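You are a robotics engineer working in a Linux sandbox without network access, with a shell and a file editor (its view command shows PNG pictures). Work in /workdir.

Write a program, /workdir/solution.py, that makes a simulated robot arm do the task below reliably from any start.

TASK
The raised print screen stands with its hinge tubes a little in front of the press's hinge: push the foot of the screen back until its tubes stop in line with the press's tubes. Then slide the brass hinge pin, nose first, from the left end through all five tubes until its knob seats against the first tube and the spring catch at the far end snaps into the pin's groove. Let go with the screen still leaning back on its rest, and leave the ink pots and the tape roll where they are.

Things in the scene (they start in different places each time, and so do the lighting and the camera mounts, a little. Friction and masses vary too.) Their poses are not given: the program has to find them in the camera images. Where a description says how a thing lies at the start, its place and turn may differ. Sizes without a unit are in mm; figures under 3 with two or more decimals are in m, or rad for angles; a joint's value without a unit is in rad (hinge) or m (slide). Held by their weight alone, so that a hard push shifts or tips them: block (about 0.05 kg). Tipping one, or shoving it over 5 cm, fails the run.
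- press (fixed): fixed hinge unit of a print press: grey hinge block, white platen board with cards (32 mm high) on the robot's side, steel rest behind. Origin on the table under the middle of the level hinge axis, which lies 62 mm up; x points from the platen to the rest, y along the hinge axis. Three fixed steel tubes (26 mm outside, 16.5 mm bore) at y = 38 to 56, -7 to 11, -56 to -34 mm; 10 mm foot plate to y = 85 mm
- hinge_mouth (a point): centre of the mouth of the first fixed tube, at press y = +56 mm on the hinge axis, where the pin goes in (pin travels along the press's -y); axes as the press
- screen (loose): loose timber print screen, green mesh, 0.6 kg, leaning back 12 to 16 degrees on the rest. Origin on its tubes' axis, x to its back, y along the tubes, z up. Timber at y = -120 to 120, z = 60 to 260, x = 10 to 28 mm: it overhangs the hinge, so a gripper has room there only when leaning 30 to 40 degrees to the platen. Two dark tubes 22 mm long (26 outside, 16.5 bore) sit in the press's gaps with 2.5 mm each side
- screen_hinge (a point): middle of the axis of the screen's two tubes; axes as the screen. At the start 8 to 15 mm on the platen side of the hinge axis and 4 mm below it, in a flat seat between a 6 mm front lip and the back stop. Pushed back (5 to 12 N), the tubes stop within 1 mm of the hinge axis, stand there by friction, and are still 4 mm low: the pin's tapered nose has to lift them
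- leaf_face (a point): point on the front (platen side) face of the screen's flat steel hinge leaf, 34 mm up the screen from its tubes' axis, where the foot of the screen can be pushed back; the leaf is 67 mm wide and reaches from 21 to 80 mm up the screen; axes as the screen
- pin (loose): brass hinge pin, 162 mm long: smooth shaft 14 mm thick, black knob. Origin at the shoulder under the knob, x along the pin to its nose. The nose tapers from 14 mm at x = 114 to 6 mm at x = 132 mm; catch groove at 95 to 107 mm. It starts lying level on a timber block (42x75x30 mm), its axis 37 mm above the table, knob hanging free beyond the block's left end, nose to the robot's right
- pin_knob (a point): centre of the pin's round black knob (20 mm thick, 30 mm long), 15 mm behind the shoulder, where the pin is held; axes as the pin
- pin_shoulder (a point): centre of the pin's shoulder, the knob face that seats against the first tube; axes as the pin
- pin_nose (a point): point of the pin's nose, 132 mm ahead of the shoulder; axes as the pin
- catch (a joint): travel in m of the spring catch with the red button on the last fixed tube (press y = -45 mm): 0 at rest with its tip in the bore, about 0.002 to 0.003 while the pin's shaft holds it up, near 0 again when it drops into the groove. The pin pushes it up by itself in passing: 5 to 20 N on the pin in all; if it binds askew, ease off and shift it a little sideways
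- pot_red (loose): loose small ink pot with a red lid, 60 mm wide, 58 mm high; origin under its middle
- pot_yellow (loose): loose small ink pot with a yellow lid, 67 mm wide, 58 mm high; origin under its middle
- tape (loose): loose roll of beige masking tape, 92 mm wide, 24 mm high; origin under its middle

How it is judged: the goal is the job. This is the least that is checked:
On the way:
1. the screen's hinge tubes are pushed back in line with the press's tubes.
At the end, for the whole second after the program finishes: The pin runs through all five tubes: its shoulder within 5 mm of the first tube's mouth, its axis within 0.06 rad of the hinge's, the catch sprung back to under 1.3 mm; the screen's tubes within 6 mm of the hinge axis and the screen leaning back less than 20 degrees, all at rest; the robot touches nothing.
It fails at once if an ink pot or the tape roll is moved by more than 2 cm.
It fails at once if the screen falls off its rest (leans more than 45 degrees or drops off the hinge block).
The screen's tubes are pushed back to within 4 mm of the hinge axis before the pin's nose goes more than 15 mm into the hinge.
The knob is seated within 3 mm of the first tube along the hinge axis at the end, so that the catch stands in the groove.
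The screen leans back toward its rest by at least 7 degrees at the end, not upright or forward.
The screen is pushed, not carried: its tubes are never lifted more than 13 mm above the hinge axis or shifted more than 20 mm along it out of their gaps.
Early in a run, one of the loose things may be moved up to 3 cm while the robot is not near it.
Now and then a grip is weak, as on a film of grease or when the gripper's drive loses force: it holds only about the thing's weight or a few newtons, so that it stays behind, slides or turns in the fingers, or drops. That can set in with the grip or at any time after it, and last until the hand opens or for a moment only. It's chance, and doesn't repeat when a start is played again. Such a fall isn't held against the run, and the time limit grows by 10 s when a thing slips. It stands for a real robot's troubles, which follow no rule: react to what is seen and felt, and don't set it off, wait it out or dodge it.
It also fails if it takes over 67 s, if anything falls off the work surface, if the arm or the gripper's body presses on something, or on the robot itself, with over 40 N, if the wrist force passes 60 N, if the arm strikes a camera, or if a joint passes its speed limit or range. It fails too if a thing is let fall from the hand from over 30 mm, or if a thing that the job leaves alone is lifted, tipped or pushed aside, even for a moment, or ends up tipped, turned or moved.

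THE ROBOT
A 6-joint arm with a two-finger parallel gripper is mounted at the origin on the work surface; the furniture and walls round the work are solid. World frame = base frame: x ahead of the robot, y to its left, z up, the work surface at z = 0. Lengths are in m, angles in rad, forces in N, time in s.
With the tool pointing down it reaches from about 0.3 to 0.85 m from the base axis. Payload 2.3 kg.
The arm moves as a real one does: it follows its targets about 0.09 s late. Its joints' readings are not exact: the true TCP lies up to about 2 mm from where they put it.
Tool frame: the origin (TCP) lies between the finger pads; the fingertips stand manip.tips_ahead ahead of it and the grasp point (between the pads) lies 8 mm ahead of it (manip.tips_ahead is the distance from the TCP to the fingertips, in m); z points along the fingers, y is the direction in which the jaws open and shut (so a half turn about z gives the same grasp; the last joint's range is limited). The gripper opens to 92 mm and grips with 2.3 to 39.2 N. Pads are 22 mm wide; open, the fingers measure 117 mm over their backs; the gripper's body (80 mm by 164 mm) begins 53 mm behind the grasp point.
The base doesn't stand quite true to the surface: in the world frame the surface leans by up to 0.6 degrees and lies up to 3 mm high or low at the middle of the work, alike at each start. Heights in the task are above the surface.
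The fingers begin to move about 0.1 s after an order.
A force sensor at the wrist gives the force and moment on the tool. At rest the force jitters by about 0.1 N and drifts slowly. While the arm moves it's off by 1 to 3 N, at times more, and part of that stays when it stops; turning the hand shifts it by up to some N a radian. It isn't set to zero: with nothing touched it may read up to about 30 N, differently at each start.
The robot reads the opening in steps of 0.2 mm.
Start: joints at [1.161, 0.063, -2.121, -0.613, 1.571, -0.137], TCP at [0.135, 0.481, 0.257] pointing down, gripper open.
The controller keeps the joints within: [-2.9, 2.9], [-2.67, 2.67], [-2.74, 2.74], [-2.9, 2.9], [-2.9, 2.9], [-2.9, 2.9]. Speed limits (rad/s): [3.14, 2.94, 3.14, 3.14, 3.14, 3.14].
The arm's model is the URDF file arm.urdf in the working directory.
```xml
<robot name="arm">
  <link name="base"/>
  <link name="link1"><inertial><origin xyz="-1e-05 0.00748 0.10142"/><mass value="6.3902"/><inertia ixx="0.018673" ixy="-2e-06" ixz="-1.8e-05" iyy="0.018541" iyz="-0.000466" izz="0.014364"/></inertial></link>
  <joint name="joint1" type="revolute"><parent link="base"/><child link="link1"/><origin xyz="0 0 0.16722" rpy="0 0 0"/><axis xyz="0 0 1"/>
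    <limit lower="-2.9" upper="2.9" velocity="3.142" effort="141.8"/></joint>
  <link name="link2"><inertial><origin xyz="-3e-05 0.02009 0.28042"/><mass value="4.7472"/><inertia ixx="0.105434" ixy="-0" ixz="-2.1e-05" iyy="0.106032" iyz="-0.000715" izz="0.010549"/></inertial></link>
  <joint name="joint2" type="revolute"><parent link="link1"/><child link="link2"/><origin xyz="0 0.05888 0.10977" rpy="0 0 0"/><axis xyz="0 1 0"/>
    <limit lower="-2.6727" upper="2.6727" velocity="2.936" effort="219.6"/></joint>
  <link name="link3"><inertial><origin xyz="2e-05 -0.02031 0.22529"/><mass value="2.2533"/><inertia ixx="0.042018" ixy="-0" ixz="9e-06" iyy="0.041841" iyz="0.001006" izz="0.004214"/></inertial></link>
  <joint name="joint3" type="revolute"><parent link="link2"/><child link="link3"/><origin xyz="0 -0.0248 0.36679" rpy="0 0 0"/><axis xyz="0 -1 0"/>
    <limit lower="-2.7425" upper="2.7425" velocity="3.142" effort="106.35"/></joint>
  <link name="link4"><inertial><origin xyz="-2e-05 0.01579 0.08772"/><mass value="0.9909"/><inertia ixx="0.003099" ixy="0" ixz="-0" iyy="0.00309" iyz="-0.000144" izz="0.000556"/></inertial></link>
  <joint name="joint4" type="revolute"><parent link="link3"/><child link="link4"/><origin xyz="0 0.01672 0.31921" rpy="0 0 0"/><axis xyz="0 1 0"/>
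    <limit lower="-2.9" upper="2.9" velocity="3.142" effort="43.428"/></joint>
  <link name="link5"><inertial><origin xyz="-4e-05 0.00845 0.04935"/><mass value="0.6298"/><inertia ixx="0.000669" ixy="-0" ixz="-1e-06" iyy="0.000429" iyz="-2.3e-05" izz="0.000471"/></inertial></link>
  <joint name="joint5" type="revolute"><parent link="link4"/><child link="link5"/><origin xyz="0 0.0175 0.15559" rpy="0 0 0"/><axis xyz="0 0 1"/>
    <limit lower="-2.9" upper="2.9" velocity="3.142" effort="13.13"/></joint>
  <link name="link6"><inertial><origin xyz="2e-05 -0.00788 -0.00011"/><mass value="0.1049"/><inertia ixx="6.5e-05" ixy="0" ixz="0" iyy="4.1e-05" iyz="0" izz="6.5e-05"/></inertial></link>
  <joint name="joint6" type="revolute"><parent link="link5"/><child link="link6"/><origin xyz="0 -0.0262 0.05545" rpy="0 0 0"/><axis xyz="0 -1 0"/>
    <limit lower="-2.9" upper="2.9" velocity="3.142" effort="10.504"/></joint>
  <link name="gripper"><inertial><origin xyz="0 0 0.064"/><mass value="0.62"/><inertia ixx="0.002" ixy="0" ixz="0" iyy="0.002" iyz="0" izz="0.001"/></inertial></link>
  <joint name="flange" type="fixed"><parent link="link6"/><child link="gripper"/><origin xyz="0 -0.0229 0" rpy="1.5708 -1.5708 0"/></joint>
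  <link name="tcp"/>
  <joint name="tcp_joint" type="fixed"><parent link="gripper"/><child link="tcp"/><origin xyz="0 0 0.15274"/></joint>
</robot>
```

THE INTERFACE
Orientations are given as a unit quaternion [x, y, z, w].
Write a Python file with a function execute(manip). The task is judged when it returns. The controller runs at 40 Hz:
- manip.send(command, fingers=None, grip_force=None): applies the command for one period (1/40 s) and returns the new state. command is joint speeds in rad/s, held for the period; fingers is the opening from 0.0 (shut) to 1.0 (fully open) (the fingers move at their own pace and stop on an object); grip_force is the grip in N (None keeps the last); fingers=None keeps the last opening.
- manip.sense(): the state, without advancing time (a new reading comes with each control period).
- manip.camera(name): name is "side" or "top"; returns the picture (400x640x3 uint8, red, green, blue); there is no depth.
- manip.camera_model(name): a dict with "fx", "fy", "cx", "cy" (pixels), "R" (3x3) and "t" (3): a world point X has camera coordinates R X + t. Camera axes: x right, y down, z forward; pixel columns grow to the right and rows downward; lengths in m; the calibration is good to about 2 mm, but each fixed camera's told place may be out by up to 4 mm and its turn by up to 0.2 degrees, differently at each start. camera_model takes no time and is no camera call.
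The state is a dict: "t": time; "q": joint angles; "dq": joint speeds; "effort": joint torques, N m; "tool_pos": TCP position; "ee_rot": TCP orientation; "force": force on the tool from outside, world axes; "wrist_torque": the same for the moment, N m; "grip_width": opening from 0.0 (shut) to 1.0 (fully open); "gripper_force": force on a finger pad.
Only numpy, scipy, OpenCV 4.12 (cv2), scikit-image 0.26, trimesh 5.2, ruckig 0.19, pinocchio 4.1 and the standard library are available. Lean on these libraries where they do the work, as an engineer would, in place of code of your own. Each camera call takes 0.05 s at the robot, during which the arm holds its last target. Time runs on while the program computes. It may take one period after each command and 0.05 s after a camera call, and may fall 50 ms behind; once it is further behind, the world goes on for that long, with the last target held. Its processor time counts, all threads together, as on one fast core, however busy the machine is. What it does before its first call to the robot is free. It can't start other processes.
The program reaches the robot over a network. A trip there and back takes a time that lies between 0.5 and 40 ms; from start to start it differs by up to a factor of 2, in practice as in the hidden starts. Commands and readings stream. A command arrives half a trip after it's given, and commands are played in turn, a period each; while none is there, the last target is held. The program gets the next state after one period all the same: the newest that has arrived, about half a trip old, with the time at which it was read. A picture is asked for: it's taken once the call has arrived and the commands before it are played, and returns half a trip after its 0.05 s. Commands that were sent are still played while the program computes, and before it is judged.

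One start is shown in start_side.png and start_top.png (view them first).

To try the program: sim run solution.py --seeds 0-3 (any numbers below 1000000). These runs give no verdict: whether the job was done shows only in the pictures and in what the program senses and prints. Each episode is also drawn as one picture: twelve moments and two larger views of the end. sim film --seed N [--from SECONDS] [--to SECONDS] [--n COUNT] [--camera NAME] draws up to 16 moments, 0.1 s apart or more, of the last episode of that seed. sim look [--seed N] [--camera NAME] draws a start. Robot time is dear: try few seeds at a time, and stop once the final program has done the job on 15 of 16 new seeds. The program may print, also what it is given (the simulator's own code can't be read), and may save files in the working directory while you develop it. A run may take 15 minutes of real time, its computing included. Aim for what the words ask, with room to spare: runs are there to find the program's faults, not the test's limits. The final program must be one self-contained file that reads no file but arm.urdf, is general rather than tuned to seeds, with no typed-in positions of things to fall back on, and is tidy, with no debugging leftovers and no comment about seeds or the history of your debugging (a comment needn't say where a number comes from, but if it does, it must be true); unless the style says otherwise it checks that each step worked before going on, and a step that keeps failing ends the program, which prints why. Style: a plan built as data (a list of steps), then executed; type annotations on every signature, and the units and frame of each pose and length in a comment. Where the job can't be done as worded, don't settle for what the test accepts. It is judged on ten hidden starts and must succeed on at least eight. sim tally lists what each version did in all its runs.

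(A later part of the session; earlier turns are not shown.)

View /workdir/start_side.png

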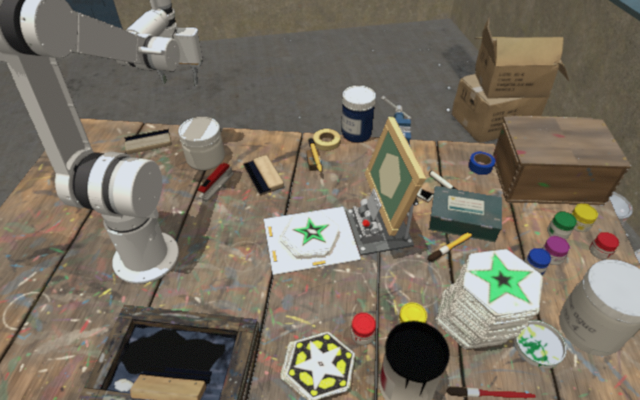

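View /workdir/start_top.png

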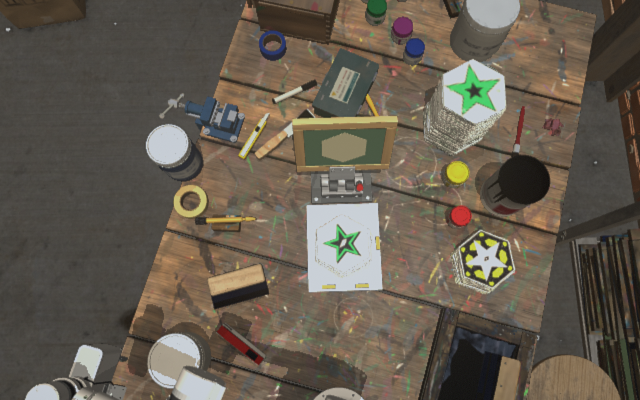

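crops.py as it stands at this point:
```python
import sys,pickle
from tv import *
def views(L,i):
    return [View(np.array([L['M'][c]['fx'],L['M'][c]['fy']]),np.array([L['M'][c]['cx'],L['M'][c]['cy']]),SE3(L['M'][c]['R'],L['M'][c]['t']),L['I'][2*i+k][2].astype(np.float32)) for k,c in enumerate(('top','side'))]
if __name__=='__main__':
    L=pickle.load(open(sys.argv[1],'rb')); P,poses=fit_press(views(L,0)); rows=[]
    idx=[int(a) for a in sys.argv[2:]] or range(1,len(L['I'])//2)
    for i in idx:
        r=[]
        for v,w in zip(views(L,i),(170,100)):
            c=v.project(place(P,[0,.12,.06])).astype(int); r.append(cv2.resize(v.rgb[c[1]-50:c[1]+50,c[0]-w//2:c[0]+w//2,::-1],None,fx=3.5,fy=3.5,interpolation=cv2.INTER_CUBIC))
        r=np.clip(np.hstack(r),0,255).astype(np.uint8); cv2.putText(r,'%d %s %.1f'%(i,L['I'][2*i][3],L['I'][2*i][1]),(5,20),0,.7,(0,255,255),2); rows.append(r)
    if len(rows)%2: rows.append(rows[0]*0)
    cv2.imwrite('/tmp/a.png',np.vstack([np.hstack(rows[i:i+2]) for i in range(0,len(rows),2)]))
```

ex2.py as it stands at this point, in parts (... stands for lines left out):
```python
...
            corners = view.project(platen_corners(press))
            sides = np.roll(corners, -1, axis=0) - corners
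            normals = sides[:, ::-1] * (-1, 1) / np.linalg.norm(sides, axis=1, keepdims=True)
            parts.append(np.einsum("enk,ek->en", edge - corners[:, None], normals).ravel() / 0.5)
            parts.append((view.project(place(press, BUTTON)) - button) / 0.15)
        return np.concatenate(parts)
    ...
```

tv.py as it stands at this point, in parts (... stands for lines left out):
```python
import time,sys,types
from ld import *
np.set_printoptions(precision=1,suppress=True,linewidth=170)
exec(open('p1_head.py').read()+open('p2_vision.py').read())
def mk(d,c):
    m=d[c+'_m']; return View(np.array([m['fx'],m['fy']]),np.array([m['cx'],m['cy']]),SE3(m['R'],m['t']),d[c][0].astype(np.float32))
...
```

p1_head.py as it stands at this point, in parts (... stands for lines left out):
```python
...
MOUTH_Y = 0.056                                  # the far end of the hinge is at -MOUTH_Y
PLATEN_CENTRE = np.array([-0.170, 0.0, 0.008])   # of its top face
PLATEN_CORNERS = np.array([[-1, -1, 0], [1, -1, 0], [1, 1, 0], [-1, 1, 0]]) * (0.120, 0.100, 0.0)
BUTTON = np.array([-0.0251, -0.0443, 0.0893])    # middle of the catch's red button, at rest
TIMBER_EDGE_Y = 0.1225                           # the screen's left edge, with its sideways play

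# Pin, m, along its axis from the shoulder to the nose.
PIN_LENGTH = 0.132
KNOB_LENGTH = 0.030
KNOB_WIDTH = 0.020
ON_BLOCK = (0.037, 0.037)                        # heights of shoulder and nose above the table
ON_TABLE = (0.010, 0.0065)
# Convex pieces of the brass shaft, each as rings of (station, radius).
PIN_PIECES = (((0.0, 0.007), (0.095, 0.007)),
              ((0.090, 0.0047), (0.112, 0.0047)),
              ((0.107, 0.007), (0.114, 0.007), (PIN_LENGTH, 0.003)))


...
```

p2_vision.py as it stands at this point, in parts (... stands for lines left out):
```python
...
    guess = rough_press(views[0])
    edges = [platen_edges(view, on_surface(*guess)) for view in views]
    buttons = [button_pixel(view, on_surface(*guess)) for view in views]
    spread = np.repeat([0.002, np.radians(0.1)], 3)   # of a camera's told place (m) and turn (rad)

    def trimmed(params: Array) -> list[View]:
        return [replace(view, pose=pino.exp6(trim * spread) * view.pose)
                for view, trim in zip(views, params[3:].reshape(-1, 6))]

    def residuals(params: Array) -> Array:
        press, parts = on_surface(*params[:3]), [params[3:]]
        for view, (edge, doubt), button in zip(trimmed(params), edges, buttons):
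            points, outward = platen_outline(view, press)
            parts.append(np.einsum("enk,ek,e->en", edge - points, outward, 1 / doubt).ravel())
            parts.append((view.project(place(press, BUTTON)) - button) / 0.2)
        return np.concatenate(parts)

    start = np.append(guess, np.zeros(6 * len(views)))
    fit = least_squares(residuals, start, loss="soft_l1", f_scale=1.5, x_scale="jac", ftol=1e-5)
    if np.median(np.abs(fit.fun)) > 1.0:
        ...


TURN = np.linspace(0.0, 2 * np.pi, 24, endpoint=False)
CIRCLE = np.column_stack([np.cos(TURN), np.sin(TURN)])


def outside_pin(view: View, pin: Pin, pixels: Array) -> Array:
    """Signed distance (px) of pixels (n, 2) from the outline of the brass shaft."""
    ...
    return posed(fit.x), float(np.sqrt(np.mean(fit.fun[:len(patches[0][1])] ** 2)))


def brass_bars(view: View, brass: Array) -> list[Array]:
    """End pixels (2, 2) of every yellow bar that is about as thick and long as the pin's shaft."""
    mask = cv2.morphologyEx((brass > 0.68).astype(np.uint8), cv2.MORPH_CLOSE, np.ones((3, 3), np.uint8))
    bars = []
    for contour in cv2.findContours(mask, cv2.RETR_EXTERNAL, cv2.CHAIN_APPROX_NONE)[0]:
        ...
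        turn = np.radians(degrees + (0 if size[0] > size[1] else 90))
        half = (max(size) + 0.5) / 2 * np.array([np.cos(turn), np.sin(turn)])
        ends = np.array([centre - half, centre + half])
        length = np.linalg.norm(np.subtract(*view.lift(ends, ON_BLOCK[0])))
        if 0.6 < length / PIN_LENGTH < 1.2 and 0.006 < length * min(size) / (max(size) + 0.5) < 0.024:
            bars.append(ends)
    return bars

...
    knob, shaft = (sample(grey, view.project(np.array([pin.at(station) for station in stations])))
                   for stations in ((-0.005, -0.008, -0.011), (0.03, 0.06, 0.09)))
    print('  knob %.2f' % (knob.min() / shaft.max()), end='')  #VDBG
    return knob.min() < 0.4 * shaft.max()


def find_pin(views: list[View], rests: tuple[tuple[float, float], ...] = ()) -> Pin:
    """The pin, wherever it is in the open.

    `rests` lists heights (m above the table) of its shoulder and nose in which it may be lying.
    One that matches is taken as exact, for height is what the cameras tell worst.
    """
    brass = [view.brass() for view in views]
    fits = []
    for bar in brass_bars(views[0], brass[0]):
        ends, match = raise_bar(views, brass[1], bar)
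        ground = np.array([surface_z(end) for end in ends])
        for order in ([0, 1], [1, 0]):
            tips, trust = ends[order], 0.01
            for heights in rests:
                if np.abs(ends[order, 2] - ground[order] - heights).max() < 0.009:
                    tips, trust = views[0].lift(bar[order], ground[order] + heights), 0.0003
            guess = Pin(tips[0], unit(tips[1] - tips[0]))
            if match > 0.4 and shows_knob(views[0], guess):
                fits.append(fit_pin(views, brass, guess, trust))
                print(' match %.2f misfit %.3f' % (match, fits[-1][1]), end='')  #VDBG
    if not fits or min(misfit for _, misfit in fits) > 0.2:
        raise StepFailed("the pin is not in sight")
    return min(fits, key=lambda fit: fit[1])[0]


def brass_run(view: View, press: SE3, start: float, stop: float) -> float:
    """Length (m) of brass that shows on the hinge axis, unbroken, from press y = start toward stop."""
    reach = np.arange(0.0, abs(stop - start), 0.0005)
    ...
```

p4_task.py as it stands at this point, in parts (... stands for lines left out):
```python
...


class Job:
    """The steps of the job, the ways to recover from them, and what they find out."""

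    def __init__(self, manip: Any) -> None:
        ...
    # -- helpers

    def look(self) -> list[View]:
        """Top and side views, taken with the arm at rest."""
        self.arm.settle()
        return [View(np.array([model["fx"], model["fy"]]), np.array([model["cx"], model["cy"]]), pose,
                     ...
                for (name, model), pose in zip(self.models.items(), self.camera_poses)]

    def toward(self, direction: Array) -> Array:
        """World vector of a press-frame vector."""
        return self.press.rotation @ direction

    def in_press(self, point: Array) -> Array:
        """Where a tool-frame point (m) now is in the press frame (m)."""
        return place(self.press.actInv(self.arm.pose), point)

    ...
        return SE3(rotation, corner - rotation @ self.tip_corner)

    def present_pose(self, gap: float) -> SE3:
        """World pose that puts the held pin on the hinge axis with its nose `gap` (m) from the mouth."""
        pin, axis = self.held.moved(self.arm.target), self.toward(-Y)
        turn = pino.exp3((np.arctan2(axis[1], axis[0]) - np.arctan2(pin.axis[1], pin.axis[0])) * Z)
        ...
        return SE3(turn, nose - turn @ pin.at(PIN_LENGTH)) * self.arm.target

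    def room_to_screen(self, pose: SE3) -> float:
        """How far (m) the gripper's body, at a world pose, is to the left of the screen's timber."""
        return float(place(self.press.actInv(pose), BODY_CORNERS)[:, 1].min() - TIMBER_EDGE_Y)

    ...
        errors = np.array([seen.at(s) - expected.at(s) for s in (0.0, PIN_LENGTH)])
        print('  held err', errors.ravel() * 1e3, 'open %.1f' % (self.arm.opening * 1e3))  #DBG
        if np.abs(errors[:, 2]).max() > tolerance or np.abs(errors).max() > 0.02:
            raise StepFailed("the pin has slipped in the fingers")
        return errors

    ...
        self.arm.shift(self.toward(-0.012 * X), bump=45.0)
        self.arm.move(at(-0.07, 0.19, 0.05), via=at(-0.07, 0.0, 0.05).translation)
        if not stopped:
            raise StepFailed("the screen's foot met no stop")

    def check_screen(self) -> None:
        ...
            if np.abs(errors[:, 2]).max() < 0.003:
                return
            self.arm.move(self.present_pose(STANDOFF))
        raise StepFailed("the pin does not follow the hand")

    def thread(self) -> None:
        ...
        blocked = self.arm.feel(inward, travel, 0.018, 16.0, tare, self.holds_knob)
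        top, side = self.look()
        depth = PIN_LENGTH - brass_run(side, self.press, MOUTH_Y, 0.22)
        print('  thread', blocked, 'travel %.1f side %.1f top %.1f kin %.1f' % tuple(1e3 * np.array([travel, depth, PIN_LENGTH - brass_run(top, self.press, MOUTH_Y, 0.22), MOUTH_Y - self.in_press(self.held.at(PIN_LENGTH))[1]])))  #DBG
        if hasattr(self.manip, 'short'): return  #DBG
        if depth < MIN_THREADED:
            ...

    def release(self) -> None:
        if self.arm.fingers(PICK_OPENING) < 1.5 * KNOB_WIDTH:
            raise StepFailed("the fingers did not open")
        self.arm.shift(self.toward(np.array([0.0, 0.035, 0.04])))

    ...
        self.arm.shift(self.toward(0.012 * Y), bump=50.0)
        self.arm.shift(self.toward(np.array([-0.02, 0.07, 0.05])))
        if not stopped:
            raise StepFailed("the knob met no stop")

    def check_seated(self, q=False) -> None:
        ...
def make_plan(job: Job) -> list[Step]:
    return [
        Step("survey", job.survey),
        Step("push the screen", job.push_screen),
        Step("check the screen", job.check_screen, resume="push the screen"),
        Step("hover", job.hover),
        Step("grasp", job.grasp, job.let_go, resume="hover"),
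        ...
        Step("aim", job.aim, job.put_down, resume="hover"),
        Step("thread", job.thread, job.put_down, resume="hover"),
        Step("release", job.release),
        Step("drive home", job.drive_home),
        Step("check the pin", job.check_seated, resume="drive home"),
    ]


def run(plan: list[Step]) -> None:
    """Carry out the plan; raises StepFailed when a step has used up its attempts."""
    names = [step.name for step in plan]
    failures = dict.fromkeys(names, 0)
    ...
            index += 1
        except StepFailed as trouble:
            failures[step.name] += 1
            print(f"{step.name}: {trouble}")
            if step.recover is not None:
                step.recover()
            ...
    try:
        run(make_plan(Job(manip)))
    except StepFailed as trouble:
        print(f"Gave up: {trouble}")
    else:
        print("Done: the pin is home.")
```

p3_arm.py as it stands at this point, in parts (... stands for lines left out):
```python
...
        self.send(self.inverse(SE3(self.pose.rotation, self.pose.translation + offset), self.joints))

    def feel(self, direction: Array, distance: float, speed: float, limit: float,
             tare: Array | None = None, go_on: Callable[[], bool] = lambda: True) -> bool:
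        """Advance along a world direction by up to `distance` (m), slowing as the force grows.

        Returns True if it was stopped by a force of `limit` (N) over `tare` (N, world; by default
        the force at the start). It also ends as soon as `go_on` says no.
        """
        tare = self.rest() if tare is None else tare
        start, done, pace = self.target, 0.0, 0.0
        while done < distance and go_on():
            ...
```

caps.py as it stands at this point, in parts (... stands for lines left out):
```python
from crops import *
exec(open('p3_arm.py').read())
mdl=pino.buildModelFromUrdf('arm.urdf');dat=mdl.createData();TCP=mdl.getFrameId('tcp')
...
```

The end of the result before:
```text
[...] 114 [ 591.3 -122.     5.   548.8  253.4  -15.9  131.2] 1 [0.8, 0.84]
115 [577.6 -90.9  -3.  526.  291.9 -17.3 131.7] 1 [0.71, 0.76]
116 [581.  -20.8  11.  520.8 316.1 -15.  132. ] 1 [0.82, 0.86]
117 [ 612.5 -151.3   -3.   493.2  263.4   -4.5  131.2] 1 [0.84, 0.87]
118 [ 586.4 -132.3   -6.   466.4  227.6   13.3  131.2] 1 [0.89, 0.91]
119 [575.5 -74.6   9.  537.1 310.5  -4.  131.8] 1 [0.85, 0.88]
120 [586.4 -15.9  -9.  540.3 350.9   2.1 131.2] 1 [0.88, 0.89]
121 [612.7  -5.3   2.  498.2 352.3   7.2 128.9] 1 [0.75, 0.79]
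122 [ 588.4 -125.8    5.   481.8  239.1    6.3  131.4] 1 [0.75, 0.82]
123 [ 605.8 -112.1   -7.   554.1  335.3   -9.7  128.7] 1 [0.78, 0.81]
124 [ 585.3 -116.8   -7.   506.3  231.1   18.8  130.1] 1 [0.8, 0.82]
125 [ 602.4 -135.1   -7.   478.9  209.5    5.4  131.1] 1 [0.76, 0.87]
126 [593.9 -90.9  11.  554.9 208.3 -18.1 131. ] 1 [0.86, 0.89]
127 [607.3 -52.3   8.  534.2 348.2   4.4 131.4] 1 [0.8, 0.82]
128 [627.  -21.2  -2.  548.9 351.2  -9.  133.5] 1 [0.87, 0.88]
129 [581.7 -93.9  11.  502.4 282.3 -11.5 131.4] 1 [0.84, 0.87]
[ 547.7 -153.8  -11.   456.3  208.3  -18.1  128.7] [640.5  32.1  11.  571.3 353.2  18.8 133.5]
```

```bash
cd /workdir; cat > cal.py <<'E'
from tv import *
import tv
D=load(); V=[[mk(d,'top'),mk(d,'side')] for d in D]; obs=[]
for vs in V:
    g=rough_press(vs[0]); obs.append((g,[platen_edges(v,on_surface(*g)) for v in vs],[button_pixel(v,on_surface(*g)) for v in vs]))
sp=np.repeat([0.002,np.radians(.1)],3)
def res(p):
    B=BUTTON+p[:3]*1e-3; out=[]
    for i,(vs,(g,E,Bt)) in enumerate(zip(V,obs)):
        q=p[5+15*i:20+15*i]; P=on_surface(*(g+q[:3]*[1e-3,1e-3,1e-2])); out.append(q[3:])
        for v,tr,(e,db),b in zip(vs,q[3:].reshape(2,6),E,Bt):
            v=replace(v,pose=pino.exp6(tr*sp)*v.pose); pts,o=platen_outline(v,P)
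            out.append((np.einsum('enk,ek->en',e-pts,o)-p[3+(v.focal[0]<480)]*FREE).ravel()/np.repeat(db,24)); out.append((v.project(place(P,B))-b)/.2)
    return np.concatenate(out+[p[3:5]*.01])
np.set_printoptions(precision=2)
for FREE in(0,1):
    r=least_squares(res,np.zeros(5+15*len(V)),method='lm'); print(r.cost,r.x[:5],r.x[5:].reshape(-1,15)[:,3:].mean(0),r.x[5:].reshape(-1,15)[:,3:].std(0),r.x[5:].reshape(-1,15)[:,1])
E
OMP_NUM_THREADS=1 python3 cal.py
```

```text
141.62168634893195 [ 0.37 -0.85 -1.82  0.    0.  ] [-0.35  0.21  1.07 -0.12 -0.58  0.13  0.06 -0.43 -0.92  0.41 -0.07  0.01] [0.42 0.38 0.38 0.4  0.51 0.34 0.38 0.37 0.62 0.5  0.41 0.46] [-0.09 -0.89 -0.02 -6.43 -2.92 -1.4  -4.03 -1.54  0.79 -1.6  -5.71]
117.48078673209584 [ 0.35 -0.75 -1.57 -0.12  0.16] [-0.14  0.19  0.21 -0.04 -0.23  0.17  0.16 -0.1  -0.25  0.06 -0.04  0.01] [0.41 0.35 0.41 0.39 0.48 0.33 0.36 0.36 0.53 0.49 0.42 0.45] [ 1.14  0.6   1.38 -4.94 -1.49  0.01 -2.58 -0.07  1.48 -0.24 -4.2 ]
```

```bash
cd /workdir; python3 - <<'E'
s=open('p1_head.py').read()
s=s.replace('[-0.0251, -0.0443, 0.0893]','[-0.0248, -0.0450, 0.0877]')
open('p1_head.py','w').write(s)
s=open('p2_vision.py').read()
s=s.replace('''    spread = np.repeat([0.002, np.radians(0.1)], 3)   # of a camera's told place (m) and turn (rad)
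''','''    # Expected errors of each camera: its told place (m) and turn (rad), and its blurring of white (px).
    spread = np.array([0.002] * 3 + [np.radians(0.1)] * 3 + [0.2])

    def trims(params: Array) -> Array:
        return params[3:].reshape(-1, len(spread)) * spread
''')
s=s.replace('''        return [replace(view, pose=pino.exp6(trim * spread) * view.pose)
                for view, trim in zip(views, params[3:].reshape(-1, 6))]''','''        return [replace(view, pose=pino.exp6(trim[:6]) * view.pose) for view, trim in zip(views, trims(params))]''')
s=s.replace('''        for view, (edge, doubt), button in zip(trimmed(params), edges, buttons):
            points, outward = platen_outline(view, press)
            parts.append(np.einsum("enk,ek,e->en", edge - points, outward, 1 / doubt).ravel())
''','''        for view, blur, (edge, doubt), button in zip(trimmed(params), trims(params)[:, 6], edges, buttons):
            points, outward = platen_outline(view, press)
            parts.append(((np.einsum("enk,ek->en", edge - points, outward) - blur) / doubt[:, None]).ravel())
''').replace('np.zeros(6 * len(views))','np.zeros(len(spread) * len(views))')
s=s.replace('''def brass_bars(view: View, brass: Array) -> list[Array]:
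    """End pixels (2, 2) of every yellow bar that is about as thick and long as the pin's shaft."""
    mask = cv2.morphologyEx((brass > 0.68).astype(np.uint8), cv2.MORPH_CLOSE, np.ones((3, 3), np.uint8))''','''def shaft_bars(view: View, mask: Array) -> list[Array]:
    """End pixels (2, 2), left end first, of every bar in a mask that could be the pin's shaft."""
    mask = cv2.morphologyEx(mask.astype(np.uint8), cv2.MORPH_CLOSE, np.ones((3, 3), np.uint8))''')
s=s.replace('''        length = np.linalg.norm(np.subtract(*view.lift(ends, ON_BLOCK[0])))
        if 0.6 < length / PIN_LENGTH < 1.2 and 0.006 < length * min(size) / (max(size) + 0.5) < 0.024:
            bars.append(ends)''','''        span = np.subtract(*view.lift(ends, ON_BLOCK[0]))
        length = np.linalg.norm(span)
        if 0.6 < length / PIN_LENGTH < 1.2 and 0.006 < length * min(size) / (max(size) + 0.5) < 0.024:
            bars.append(ends if span[1] > 0 else ends[::-1])''')
s=s.replace('knob.min() < 0.4 *','knob.min() < 0.5 *')
a=s.index('def find_pin'); b=s.index('def brass_run')
s=s[:a]+'''def find_pin(views: list[View], rests: tuple[tuple[float, float], ...] = ()) -> Pin:
    """The pin, wherever it is in the open with its nose to the right.

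    `rests` lists heights (m above the table) of its shoulder and nose in which it may be lying.
    One that matches is taken as exact, for height is what the cameras tell worst.
    """
    brass = [view.brass() for view in views]
    for threshold in (0.64, 0.54, 0.74):
        for bar in shaft_bars(views[0], brass[0] > threshold):
            ends, match = raise_bar(views, brass[1], bar)
            ground, trust = np.array([surface_z(end) for end in ends]), 0.01
            for heights in rests:
                if np.abs(ends[:, 2] - ground - heights).max() < 0.009:
                    ends, trust = views[0].lift(bar, ground + heights), 0.0003
            guess = Pin(ends[0], unit(ends[1] - ends[0]))
            if match > MIN_MATCH and shows_knob(views[0], guess):
                pin, misfit = fit_pin(views, brass, guess, trust)
                print(' thr', threshold, 'match %.2f misfit %.3f' % (match, misfit), end='')  #VDBG
                if misfit < 0.18:
                    return pin
    raise StepFailed("the pin is not in sight")


'''+s[b:]
s=s.replace("CIRCLE = np.column_stack([np.cos(TURN), np.sin(TURN)])\n","CIRCLE = np.column_stack([np.cos(TURN), np.sin(TURN)])\nMIN_MATCH = 0.4   # of the side view to a bar, for it to be the pin; a clear view gives about 0.7\n")
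open('p2_vision.py','w').write(s)
E
cat > p4_task.py <<'E'
# ------------------------------------------------------------------------------------ task

# Gripper, m, tool frame.
TIP_HALF_WIDTH = 0.011         # along x
FINGER_THICKNESS = 0.0125      # along y
BODY_CORNERS = np.array(list(product((-0.040, 0.040), (-0.082, 0.082), (-0.045, -0.150))))
PICK_OPENING = 0.042

# The hand pointing down, as rotations in the press frame. The first turns the lug on the
# gripper's body away from the pin, which it would hide from the top camera.
JAWS_ACROSS = np.column_stack([-Y, -X, -Z])
JAWS_ALONG = np.column_stack([X, -Y, -Z])

GRASP_LEAN = np.radians(15)    # of the hand toward the knob's end, which keeps its body off the screen
GRASP_DEPTH = 0.010            # m, lowest fingertip corner under the pin's axis: still above the tape roll
CLEAR_HEIGHT = 0.105           # m above the table, where the fingertips travel
LEAF_HEIGHT = 0.096            # m above the table, where the screen's leaf is pushed
LEAF_AT_STOP = 0.014           # m, press x of the leaf at that height once the tubes are in line
STANDOFF = 0.035               # m from the nose to the mouth; a drooping nose stays off the foot plate
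MIN_THREADED = 0.039           # m in the hinge, from where the pin stays level when let go
SEATED_NOSE = PIN_LENGTH - 2 * MOUTH_Y   # m of the nose beyond the last tube when the knob is home
# Offsets (m, press frame) that are tried in turn when the nose is blocked.
NUDGES = 0.0025 * np.array([0 * Z, -Z, X, -X, Z])


def leaning(upright: Array, forward: float, left: float) -> Array:
    """A hand rotation leant by `forward` (rad) toward the robot and by `left` (rad) toward the knob."""
    return pino.exp3(-forward * Y) @ pino.exp3(-left * X) @ upright


def pose_with(rotation: Array, tool_point: Array, point: Array) -> SE3:
    """The pose of that rotation that puts `tool_point` (m, tool) on `point` (m, the pose's frame)."""
    return SE3(rotation, point - rotation @ tool_point)


class Job:
    """The steps of the job, the ways to recover from them, and what they find out."""

    def __init__(self, manip: Any) -> None:
        self.manip = manip
        self.arm = Arm(manip)
        self.models = {name: manip.camera_model(name) for name in ("top", "side")}
        self.camera_poses = [SE3(np.array(m["R"]), np.array(m["t"])) for m in self.models.values()]
        self.tip = manip.tips_ahead * Z                  # m, tool frame: middle of the fingertips
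        self.heel = self.tip - TIP_HALF_WIDTH * X        # m, tool frame: their lowest corner in a grasp
        self.press = SE3.Identity()                      # world
        self.pin = Pin(np.zeros(3), -Y)                  # world, as last seen out of the hand
        self.first_seen = self.pin                       # world
        self.held = self.pin                             # tool frame

    # -- helpers

    def look(self) -> list[View]:
        """Top and side views, taken with the arm at rest."""
        self.arm.settle()
        return [View(np.array([model["fx"], model["fy"]]), np.array([model["cx"], model["cy"]]), pose,
                     self.manip.camera(name).astype(np.float32))
                for (name, model), pose in zip(self.models.items(), self.camera_poses)]

    def toward(self, direction: Array) -> Array:
        """World vector of a press-frame vector."""
        return self.press.rotation @ direction

    def in_press(self, point: Array) -> Array:
        """Where a tool-frame point (m) now is in the press frame (m)."""
        return place(self.press.actInv(self.arm.pose), point)

    def viewing_pose(self, knob: Array) -> SE3:
        """World pose near a knob (m, world) in which the arm hides the pin from neither camera."""
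        point = np.array([knob[0] - 0.03, knob[1] + 0.05, CLEAR_HEIGHT])
        return pose_with(leaning(JAWS_ACROSS, np.radians(25), GRASP_LEAN), self.tip, point)

    def grasp_pose(self, height: float = 0.0) -> SE3:
        """World pose for gripping the knob where it was last seen, raised by `height` (m)."""
        across = unit(np.cross(Z, self.pin.axis))
        up = np.cross(self.pin.axis, across)
        rotation = np.column_stack([across, -self.pin.axis, up]) @ leaning(JAWS_ACROSS, 0.0, GRASP_LEAN)
        behind = TIP_HALF_WIDTH / np.cos(GRASP_LEAN) - GRASP_DEPTH * np.tan(GRASP_LEAN)
        point = self.pin.at(-KNOB_LENGTH / 2 - behind) - GRASP_DEPTH * up
        point[2] = max(point[2], surface_z(point) + 0.001) + height
        return pose_with(rotation, self.heel, point)

    def present_pose(self, gap: float, nudge: Array = NUDGES[0]) -> SE3:
        """World pose that puts the held pin on the hinge axis with its nose `gap` (m) from the mouth."""
        pin, axis = self.held.moved(self.arm.target), self.toward(-Y)
        turn = pino.exp3((np.arctan2(axis[1], axis[0]) - np.arctan2(pin.axis[1], pin.axis[0])) * Z)
        turn = pino.Quaternion.FromTwoVectors(turn @ pin.axis, axis).matrix() @ turn
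        # A little low, because the screen's tubes are.
        nose = place(self.press, nudge + (0.0, MOUTH_Y + gap, HINGE_HEIGHT - 0.001))
        return pose_with(turn, pin.at(PIN_LENGTH), nose) * self.arm.target

    def room_to_screen(self, pose: SE3) -> float:
        """How far (m) the gripper's body, at a world pose, is to the left of the screen's timber."""
        return float(place(self.press.actInv(pose), BODY_CORNERS)[:, 1].min() - TIMBER_EDGE_Y)

    def nose_gap(self) -> float:
        """Distance (m) from the held pin's nose to the mouth along the hinge; negative once inside."""
        return float(self.in_press(self.held.at(PIN_LENGTH))[1] - MOUTH_Y)

    def holds_knob(self) -> bool:
        return abs(self.arm.opening - KNOB_WIDTH) < 0.0025

    def require_knob(self) -> None:
        if not self.holds_knob():
            raise StepFailed(f"the fingers are {1000 * self.arm.opening:.0f} mm apart, not on the knob")

    # -- steps

    def survey(self) -> None:
        views = self.look()
        self.press, self.camera_poses = fit_press(views)
        views = [replace(view, pose=pose) for view, pose in zip(views, self.camera_poses)]
        self.pin = self.first_seen = find_pin(views, (ON_BLOCK, ON_TABLE))
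        self.button = button_pixel(views[0], self.press)  #DBG
        print('  press', self.press.translation * 1e3, np.degrees(pino.log3(self.press.rotation))[2].round(1), 'pin', self.pin.shoulder * 1e3)  #DBG

    def push_screen(self) -> None:
        edge = self.tip + TIP_HALF_WIDTH * X

        def at(x: float, y: float, z: float) -> SE3:   # m, press frame
            return self.press * pose_with(leaning(JAWS_ALONG, np.radians(20), 0.0), edge, np.array([x, y, z]))

        self.arm.order_fingers(0.0)
        self.arm.swing(at(-0.05, 0.0, LEAF_HEIGHT + 0.05))
        self.arm.move(at(LEAF_AT_STOP - 0.022, 0.0, LEAF_HEIGHT))
        stopped = self.arm.feel(self.toward(X), 0.035, 0.014, 18.0)
        short = LEAF_AT_STOP - self.in_press(edge)[0]
        print('  leaf stop', self.in_press(edge) * 1e3)  #DBG
        self.arm.shift(self.toward(-0.012 * X), bump=45.0)
        self.arm.move(at(-0.07, 0.17, LEAF_HEIGHT + 0.04), via=at(-0.07, 0.0, LEAF_HEIGHT + 0.04).translation)
        if not stopped:
            raise StepFailed("the screen's foot met no stop")
        if short > 0.0055:
            raise StepFailed(f"the screen's foot stuck {1000 * short:.0f} mm before its stop")

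    def locate_pin(self) -> None:
        self.arm.order_fingers(PICK_OPENING)
        for knob in (self.pin.at(-KNOB_LENGTH / 2), self.first_seen.at(-0.06)):
            self.arm.move(self.viewing_pose(knob))
            views = self.look()
            try:
                self.pin = hanging_pin(views, self.press) or find_pin(views, (ON_BLOCK, ON_TABLE))
                print('  pin', self.pin.shoulder * 1e3, self.pin.at(PIN_LENGTH) * 1e3)  #DBG
                return
            except StepFailed:
                continue
        raise StepFailed("the pin is not in sight")

    def grasp(self) -> None:
        if self.room_to_screen(self.grasp_pose()) < 0.0 or self.pin.axis @ -Y < 0.5:
            raise StepFailed("the pin lies where the hand has no room for it")
        # Low down the fingers may meet the block or the tape roll, so that part is felt.
        heel = place(self.grasp_pose(), self.heel)
        height = heel[2] - surface_z(heel)
        felt = max(0.005, 0.033 - height)
        self.arm.move(self.grasp_pose(felt), via=self.grasp_pose(CLEAR_HEIGHT - height).translation)
        if self.arm.feel(-Z, felt, 0.012, 5.0):
            self.arm.shift(0.001 * Z, bump=45.0)
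        self.arm.settle()
        self.arm.fingers(0.0)
        self.require_knob()
        self.held = self.pin.moved(self.arm.pose.inverse())

    def lift(self) -> None:
        if self.nose_gap() < 0.0 and abs(self.in_press(self.held.at(PIN_LENGTH))[0]) < 0.01:
            self.arm.feel(-self.pin.axis, 0.015 - self.nose_gap(), 0.03, 25.0)
            self.arm.move(self.present_pose(STANDOFF))
        else:
            lowest = min(end[2] - surface_z(end) for end in (self.pin.shoulder, self.pin.at(PIN_LENGTH)))
            self.arm.shift((HINGE_HEIGHT - lowest) * Z)
        self.require_knob()
        # Only the side camera is sure to see the pin here.
        views, pin = self.look(), self.held.moved(self.arm.pose)
        expected = np.array([pin.shoulder, pin.at(PIN_LENGTH)])
        seen, match = raise_bar(views, views[1].brass(), views[0].project(expected))
        print('  lift match %.2f' % match, (seen - expected)[:, 2] * 1e3)  #DBG
        if match < MIN_MATCH or (expected - seen)[:, 2].max() > 0.015:
            raise StepFailed("the pin has not come up level with the hand")

    def carry(self) -> None:
        self.arm.move(self.present_pose(STANDOFF))
        self.require_knob()

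    def aim(self) -> None:
        for _ in range(3):
            seen, pin = find_pin(self.look()), self.held.moved(self.arm.pose)
            expected = np.array([pin.shoulder, pin.at(PIN_LENGTH)])
            errors = np.array([seen.shoulder, seen.at(PIN_LENGTH)]) - expected
            print('  held err', errors.ravel() * 1e3, 'open %.1f' % (self.arm.opening * 1e3))  #DBG
            self.require_knob()
            if np.abs(errors).max() > 0.02:
                raise StepFailed("the pin has slipped in the fingers")
            errors[:, 2] -= np.clip(errors[:, 2], -0.003, 0.003)   # that much may be the cameras' own
            back, front = expected + errors
            self.held = Pin(back, unit(front - back)).moved(self.arm.pose.inverse())
            if np.abs(errors[:, 2]).max() < 0.003:
                return
            self.arm.move(self.present_pose(STANDOFF))
        raise StepFailed("the pin does not follow the hand")

    def thread(self) -> None:
        for nudge in NUDGES:
            self.arm.move(self.present_pose(0.004, nudge), bump=30.0)
            travel = self.room_to_screen(self.arm.target) - 0.002
            blocked = self.arm.feel(self.toward(-Y), travel, 0.018, 16.0, self.holds_knob)
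            # The side camera looks down at 45 degrees, so it sees one radius more of the shaft.
            top, side = self.look()
            shown = brass_run(side, self.press, MOUTH_Y, 0.22) - SHAFT_RADIUS
            depth = min(PIN_LENGTH - shown, -self.nose_gap())
            print('  thread', blocked, 'travel %.1f side %.1f top %.1f kin %.1f' % tuple(1e3 * np.array([travel, PIN_LENGTH - shown, PIN_LENGTH - brass_run(top, self.press, MOUTH_Y, 0.22), -self.nose_gap()])))  #DBG
            if depth > MIN_THREADED and shown > 0.05:
                return
            if not (blocked and self.holds_knob()):
                break
        raise StepFailed("the pin did not go far enough in")

    def release(self) -> None:
        if self.arm.fingers(PICK_OPENING) < 1.5 * KNOB_WIDTH:
            raise StepFailed("the fingers did not open")
        self.arm.shift(self.toward(np.array([0.0, 0.045, 0.04])))
        pin = hanging_pin(self.look(), self.press)
        print('  released', None if pin is None else place(self.press.inverse(), pin.shoulder) * 1e3)  #DBG
        if pin is None or place(self.press.inverse(), pin.shoulder)[2] < HINGE_HEIGHT - 0.012:
            raise StepFailed("the pin does not stand level in the hinge")

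    def drive_home(self) -> None:
        edge = self.tip + FINGER_THICKNESS * Y
        rotation = leaning(JAWS_ALONG, np.radians(25), np.radians(20))
        self.arm.order_fingers(0.0)
        shown = brass_run(self.look()[0], self.press, MOUTH_Y, 0.22)
        start = np.array([0.0, MOUTH_Y + shown + KNOB_LENGTH + 0.012, HINGE_HEIGHT - 0.002])
        self.arm.move(self.press * pose_with(rotation, edge, start),
                      via=place(self.press, start + (-0.03, 0.07, 0.04)))
        if hasattr(self.manip, 'mid'):  #DBG
            self.arm.feel(self.toward(-Y), shown + 0.012 - 0.008, 0.02, 27.0); top = self.look()[0]; print('  mid button', button_pixel(top, self.press) - self.button, self.in_press(edge) * 1e3)  #DBG
        stopped = self.arm.feel(self.toward(-Y), shown + 0.032, 0.02, 27.0)
        print('  home', shown, stopped, self.in_press(edge) * 1e3)  #DBG
        self.arm.shift(self.toward(0.012 * Y), bump=50.0)
        self.arm.shift(self.toward(np.array([-0.05, 0.06, 0.06])))
        if not stopped:
            raise StepFailed("the knob met no stop")

    def check_seated(self) -> None:
        top = self.look()[0]
        nose, bare = brass_run(top, self.press, -MOUTH_Y, -0.1), brass_run(top, self.press, MOUTH_Y, 0.22)
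        print('  nose', nose, 'gap', bare, 'button', button_pixel(top, self.press) - self.button)  #DBG
        if nose < SEATED_NOSE - 0.004 or bare > 0.002:
            raise StepFailed(f"{1000 * nose:.0f} mm of nose and {1000 * bare:.0f} mm of shaft show")

    # -- recoveries

    def let_go(self) -> None:
        """Open the hand and rise clear."""
        self.arm.fingers(PICK_OPENING)
        tip = place(self.arm.target, self.tip)
        self.pin = Pin(tip - KNOB_LENGTH / 2 * Y, -Y)   # where to look for it first
        self.arm.shift(max(CLEAR_HEIGHT - 0.02 - tip[2], 0.02) * Z, bump=45.0)

    def put_back(self) -> None:
        """Lower the pin, if it is still in the hand, to where it was picked up."""
        if self.arm.opening > SHAFT_RADIUS:
            self.arm.feel(-Z, self.arm.target.translation[2] - self.grasp_pose().translation[2], 0.018, 10.0)
        self.let_go()

    def put_down(self) -> None:
        """Take the pin, if it is still in the hand, clear of the hinge and lay it on the table."""
        def holding() -> bool:
            return self.arm.opening > SHAFT_RADIUS

        self.arm.feel(self.toward(Y), STANDOFF - self.nose_gap(), 0.04, 25.0, holding)
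        heel = place(self.arm.target, self.heel)
        self.arm.feel(-Z, heel[2] - surface_z(heel) - 0.003, 0.018, 12.0, holding)
        self.let_go()


@dataclass(frozen=True)
class Step:
    name: str
    action: Callable[[], None]
    recover: Callable[[], None] | None = None   # run after a failure
    resume: str | None = None                   # the step to go on from then; this one if None
    attempts: int = 3


def make_plan(job: Job) -> list[Step]:
    return [
        Step("survey", job.survey),
        Step("push the screen", job.push_screen),
        Step("locate the pin", job.locate_pin, attempts=2),
        Step("grasp", job.grasp, job.let_go, resume="locate the pin"),
        Step("lift", job.lift, job.put_back, resume="locate the pin"),
        Step("carry", job.carry, job.put_down, resume="locate the pin"),
        Step("aim", job.aim, job.put_down, resume="locate the pin"),
        Step("thread", job.thread, job.put_down, resume="locate the pin"),
        Step("release", job.release, job.let_go, resume="locate the pin"),
        Step("drive home", job.drive_home),
        Step("check the pin", job.check_seated, resume="drive home"),
    ]


def run(plan: list[Step]) -> None:
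    """Carry out the plan; raises StepFailed when a step has used up its attempts."""
    names = [step.name for step in plan]
    failures = dict.fromkeys(names, 0)
    index = 0
    while index < len(plan):
        step = plan[index]
        M = step.action.__self__.manip; M.tag = step.name; print('%.1f' % M.sense()['t'], step.name, end='')  #DBG
        try:
            step.action()
            index += 1
        except StepFailed as trouble:
            failures[step.name] += 1
            print(f"{step.name}: {trouble}")
            if step.recover is not None:
                step.recover()
            if failures[step.name] == step.attempts:
                raise StepFailed(f"'{step.name}' failed {step.attempts} times: {trouble}") from trouble
            index = names.index(step.resume or step.name)


def execute(manip: Any) -> None:
    try:
        run(make_plan(Job(manip)))
    except StepFailed as trouble:
        print(f"Gave up: {trouble}")
    else:
        print("Done: the pin is home.")
E
python3 - <<'E'
s=open('/workdir/p1_head.py').read()
s=s.replace("KNOB_LENGTH = 0.030\n","SHAFT_RADIUS = 0.007\nKNOB_LENGTH = 0.030\n").replace('''(((0.0, 0.007), (0.095, 0.007)),''','''(((0.0, SHAFT_RADIUS), (0.095, SHAFT_RADIUS)),''').replace('((0.107, 0.007), (0.114, 0.007),','((0.107, SHAFT_RADIUS), (0.114, SHAFT_RADIUS),')
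open('/workdir/p1_head.py','w').write(s)
s=open('/workdir/p3_arm.py').read()
s=s.replace('''             tare: Array | None = None, go_on''','''             go_on''').replace('''        Returns True if it was stopped by a force of `limit` (N) over `tare` (N, world; by default
        the force at the start). It also ends as soon as `go_on` says no.''','''        Returns True if it was stopped by a force of `limit` (N). It also ends when `go_on` says no.''').replace("tare = self.rest() if tare is None else tare","tare = self.rest()")
open('/workdir/p3_arm.py','w').write(s)
E
cat > dry.py <<'E'
from caps import *
import io,contextlib
exec(open('p4_task.py').read())
rng=np.random.default_rng(1); eyes=np.array([[.26,.045,1.375],[.312,-.872,1.028]])
class Fake:
    tips_ahead=.019
    def __init__(s): s.q=np.array([1.161,0.063,-2.121,-0.613,1.571,-0.137]); s.t=0; s.w=1; s.Q=[]; s.tag=''; s.vmax=0
    def sense(s):
        f=np.zeros(3); pino.framesForwardKinematics(mdl,dat,s.q); T=P.actInv(dat.oMf[TCP])
        if s.tag=='push the screen' and abs(T.translation[1])<.01: f=-P.rotation@X*max(0,place(T,[.011,0,.019])[0]-.014)*2e4
        if s.tag=='drive home': f=P.rotation@Y*max(0,.086-place(T,[0,.0125,.019])[1])*5e3
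        return dict(q=s.q.copy(),t=s.t,force=f,grip_width=max(s.w,.0195/.092 if s.tag in('grasp','lift','carry','aim','thread') else 0))
    def send(s,c,fingers=None,grip_force=None):
        s.q=s.q+c*.025; s.t+=.025; s.w=s.w if fingers is None else fingers; s.Q.append((s.tag,s.q)); s.vmax=max(s.vmax,abs(c).max()); return s.sense()
    def camera_model(s,n): return dict(R=np.eye(3),t=np.zeros(3))
def look(j):
    j.arm.settle(); tag=j.manip.tag; S=spheres(j.manip.q); pts=None
    if tag=='locate the pin': pts=[PIN.at(s) for s in np.linspace(-.015,.132,10)]
    if tag=='aim': p=j.held.moved(j.arm.pose); pts=[p.at(s) for s in np.linspace(0,.132,10)]
    if tag in('release','drive home'): pts=place(P,[[0,y,.062] for y in np.linspace(.056,.15,8)])
    if tag=='check the pin': pts=place(P,[[0,y,.062] for y in np.linspace(-.08,.15,18)])
    if pts is not None:
        for k in(0,1): note(f'sight{k} {tag}',hidden(S,eyes[k],np.array(pts)))
    class Vw:
        def brass(s):pass
        def project(s,x): return x
    return [Vw(),Vw()]
Job.look=look; R={}
def note(k,v): R[k]=min(R.get(k,9),v)
def survey(j): j.press=P; j.pin=j.first_seen=PIN; j.button=0
Job.survey=survey; button_pixel=lambda *a:0
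raise_bar=lambda v,b,e:(e,1)
def find_pin(*a): return PIN if J.manip.tag!='aim' else J.held.moved(J.arm.pose)
def hanging_pin(*a): return Pin(place(P,[0,.135,.062]),-Y) if J.manip.tag=='release' else None
def brass_run(v,p,a,b): return {'thread':.086,'drive home':.079}.get(J.manip.tag,.02 if a<0 else 0)
def cyl(S,c,r,h): 
    dr=np.hypot(S[:,0]-c[0],S[:,1]-c[1])-r; dz=S[:,2]-h; return (np.hypot(np.maximum(dr,0),np.maximum(dz,0))-S[:,3]).min()
def box(S,F,lo,hi): p=place(F.inverse(),S[:,:3]); return (np.linalg.norm(np.maximum(np.maximum(lo-p,p-hi),0),axis=1)-S[:,3]).min()
Ts=[];jar=[]
for n in range(60):
    c=lambda a,b: rng.choice([a,b,rng.uniform(a,b)])
    P=on_surface(c(.505,.645),c(-.16,.035),np.radians(c(-12,12)))
    F=on_surface(c(.44,.57),max(P.translation[1]+.27,c(.2,.38)),np.radians(c(-24,20))); PIN=Pin(place(F,[0,-.015,.037]),F.rotation@-Y)
    m=Fake(); J=Job(m); buf=io.StringIO()
    try:
        with contextlib.redirect_stdout(buf): run(make_plan(J))
    except StepFailed as e: print('FAIL',P.translation*1e3,F.translation*1e3,e); continue
    Ts.append(m.t); note('-vmax',-m.vmax/1e3); Sc=P*SE3(pino.exp3(np.radians(9)*Y),np.array([0,0,.058])); jj=9
    for tag,q in m.Q[::4]:
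        S=spheres(q); jj=min(jj,cyl(S,(.7,.42),.054,.16)); note('can',cyl(S,(.17,.38),.065,.14))
        note('screen '+tag,box(S,Sc,np.array([.01,-.1225,.06]),np.array([.028,.1225,.26]))); note('z',(S[:,2]-S[:,3]).min())
        for k in(2,3,5): note(f'q{k+1}',(JOINT_RANGE[k]-abs(q[k]))/1e3*57.3)
    if jj<.008: print('jar %.0f'%(jj*1e3),F.translation*1e3,np.degrees(pino.log3(F.rotation))[2])
for k in sorted(R): print(k,round(R[k]*1e3,1))
print(min(Ts),max(Ts))
E
sed -i 's/^from crops import \*/from crops import */' caps.py; OMP_NUM_THREADS=1 python3 dry.py; OMP_NUM_THREADS=1 python3 tv.py | grep -v med
```

```text
FAIL [508.9 -55.1   0.6] [479.4 281.6  -1.7] 'push the screen' failed 3 times: the arm cannot reach [ 0.4 -0.   0.1]
FAIL [510.5  35.    0. ] [570.  306.7  -1.9] 'push the screen' failed 3 times: the arm cannot reach [0.4 0.1 0.1]
jar -6 [570.  373.5  -2.3] -23.999900920196794
jar 2 [559.5 380.   -2.4] 5.055615988323707
jar 0 [570.  305.   -1.9] 19.99991758175653
jar -9 [570.  380.   -2.4] -23.999900920196794
FAIL [ 505.  -102.5    1. ] [570.  380.   -2.4] 'push the screen' failed 3 times: the arm cannot reach [ 0.4 -0.   0.1]
jar -4 [570.  380.   -2.4] 19.99991758175653
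jar -13 [570.  380.   -2.4] -11.43948292118438
FAIL [ 509.7 -160.     1.4] [440.  227.8  -1.4] 'push the screen' failed 3 times: the arm cannot reach [ 0.4 -0.1  0.1]
FAIL [505.  -29.    0.5] [442.9 380.   -2.4] 'push the screen' failed 3 times: the arm cannot reach [0.4 0.  0.1]
FAIL [ 505.  -160.     1.4] [440.  200.   -1.2] 'push the screen' failed 3 times: the arm cannot reach [ 0.4 -0.1  0.1]
FAIL [ 505.  -160.     1.4] [440.  373.4  -2.4] 'push the screen' failed 3 times: the arm cannot reach [ 0.4 -0.1  0.1]
FAIL [505.  35.   0.] [570.  305.   -1.9] 'push the screen' failed 3 times: the arm cannot reach [0.4 0.1 0.1]
jar 5 [570.  345.3  -2.1] 16.273496849482097
jar -1 [570.  380.   -2.4] 19.99991758175653
FAIL [505.  35.   0.] [570.  380.   -2.4] 'push the screen' failed 3 times: the arm cannot reach [0.4 0.1 0.1]
jar 0 [440.  305.   -1.9] -23.87902693052036
FAIL [ 505.  -160.     1.4] [440.  349.6  -2.2] 'push the screen' failed 3 times: the arm cannot reach [ 0.4 -0.1  0.1]
jar -13 [570.  380.   -2.4] -11.774621477360716
FAIL [505.  35.   0.] [570.  312.2  -1.9] 'push the screen' failed 3 times: the arm cannot reach [0.4 0.1 0.1]
jar 2 [567.3 380.   -2.4] 19.99991758175653
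jar -2 [570.  377.7  -2.4] 19.99991758175653
jar -0 [565.  316.3  -1.9] -23.999900920196794
FAIL [ 517.8 -160.     1.4] [446.4 380.   -2.4] 'push the screen' failed 3 times: the arm cannot reach [ 0.4 -0.1  0.1]
FAIL [505.  -34.6   0.5] [465.7 235.4  -1.4] 'push the screen' failed 3 times: the arm cannot reach [0.4 0.  0.1]
jar -13 [570.  380.   -2.4] -14.277298076093123
FAIL [ 505.  -129.3    1.2] [440.  380.   -2.4] 'push the screen' failed 3 times: the arm cannot reach [ 0.4 -0.1  0.1]
jar -4 [570.  380.   -2.4] 15.771376425246803
FAIL [505.  35.   0.] [570.  380.   -2.4] 'push the screen' failed 3 times: the arm cannot reach [0.4 0.1 0.1]
FAIL [ 516.8 -160.     1.4] [570.  266.7  -1.6] 'push the screen' failed 3 times: the arm cannot reach [ 0.4 -0.1  0.1]
jar 0 [570.  305.   -1.9] -9.509772443068291
jar -5 [565.6 378.6  -2.4] -23.999900920196794
-vmax -2.3
can 56.8
q3 0.2
q4 34.0
q6 12.7
screen aim 110.3
screen carry 84.5
screen check the pin 97.7
screen drive home 25.9
screen grasp 81.3
screen lift 81.4
screen locate the pin 106.9
screen push the screen 19.3
screen release 20.8
screen thread 20.8
sight0 aim 7.2
sight0 check the pin 17.0
sight0 drive home 13.5
sight0 locate the pin 64.2
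sight0 release 13.5
sight1 aim 50.4
sight1 check the pin 64.7
sight1 drive home 95.5
sight1 locate the pin 138.1
sight1 release 95.5
z 81.5
27.09999999999953 28.84999999999943
  knob 0.20 thr 0.64 match 0.70 misfit 0.104  knob 0.20 thr 0.64 match 0.70 misfit 0.103
  [ 608.9 -145.2    1.3] 0.32 pin [517.5 257.2  35.7] free-block: shoulder [-0.6 -0.4  3.1] nose [ 0.1 -0.3 -0.4] t [0.4 0.1]
  knob 0.27 thr 0.64 match 0.72 misfit 0.104  knob 0.27 thr 0.64 match 0.72 misfit 0.105
  [612.  -88.    0.9] -3.49 pin [524.6 263.2  35.5] free-block: shoulder [-0.1  0.1  0.6] nose [ 0.3  0.1 -2.1] t [0.3 0.1]
  knob 0.24 thr 0.64 match 0.73 misfit 0.110  knob 0.24 thr 0.64 match 0.73 misfit 0.110
  [608.2 -14.8   0.4] -9.33 pin [532.5 377.7  34.9] free-block: shoulder [-0.5 -0.6  3. ] nose [-0.2 -0.7  0.5] t [0.3 0.1]
  knob 0.21 thr 0.64 match 0.70 misfit 0.114  knob 0.21 thr 0.64 match 0.70 misfit 0.114
  [517.9 -99.7   1. ] -6.84 pin [464.5 297.3  35.2] free-block: shoulder [-0.1 -0.3  0.9] nose [-0.2 -0.3  1.2] t [0.3 0.1]
  knob 0.29 thr 0.64 match 0.78 misfit 0.136  knob 0.29 thr 0.64 match 0.78 misfit 0.136
  [ 596.3 -136.3    1.3] -4.88 pin [473.9 234.   35.9] free-block: shoulder [-0.6 -0.6  4.5] nose [-0.1 -0.6  0.5] t [0.3 0.1]
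  knob 0.35 thr 0.64 match 0.74 misfit 0.109  knob 0.35 thr 0.64 match 0.74 misfit 0.108
  [543.9  -1.5   0.3] -0.98 pin [477.6 350.6  34.7] free-block: shoulder [ 0.1  0.3 -0.5] nose [ 0.2  0.3 -1.4] t [0.2 0.1]
  knob 0.26 thr 0.64 match 0.76 misfit 0.136  knob 0.26 thr 0.64 match 0.76 misfit 0.135
  [ 608.1 -128.7    1.2] -9.66 pin [532.  235.   35.8] free-block: shoulder [-0.7 -0.9  3.5] nose [-0.6 -0.9  2.6] t [0.3 0.1]
  knob 0.25 thr 0.64 match 0.68 misfit 0.123  knob 0.25 thr 0.64 match 0.68 misfit 0.123
  [610.9 -18.2   0.4] -6.21 pin [549.5 299.5  35.3] free-block: shoulder [-0.4 -0.4  2.1] nose [-0.2 -0.4  0.6] t [0.3 0.1]
  knob 0.26 thr 0.64 match 0.74 misfit 0.130  knob 0.26 thr 0.64 match 0.74 misfit 0.129
  [ 577.1 -126.5    1.2] 10.84 pin [518.7 262.8  35.5] free-block: shoulder [-0.4 -0.8  1.7] nose [-0.4 -0.8  2.2] t [0.3 0.1]
  knob 0.27 thr 0.64 match 0.67 misfit 0.111  knob 0.27 thr 0.64 match 0.67 misfit 0.110
  [547.5  14.8   0.2] -9.61 pin [509.7 322.2  35.2] free-block: shoulder [-0.5 -0.7  2.7] nose [-0.3 -0.7  1.5] t [0.4 0.1]
  knob 0.25 thr 0.64 match 0.67 misfit 0.123  knob 0.25 thr 0.64 match 0.67 misfit 0.125
  [ 606.8 -111.6    1.1] -7.33 pin [550.3 323.   35.1] free-block: shoulder [-0.3 -0.   1.9] nose [ 0.2 -0.1 -1.3] t [0.3 0.1]
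```

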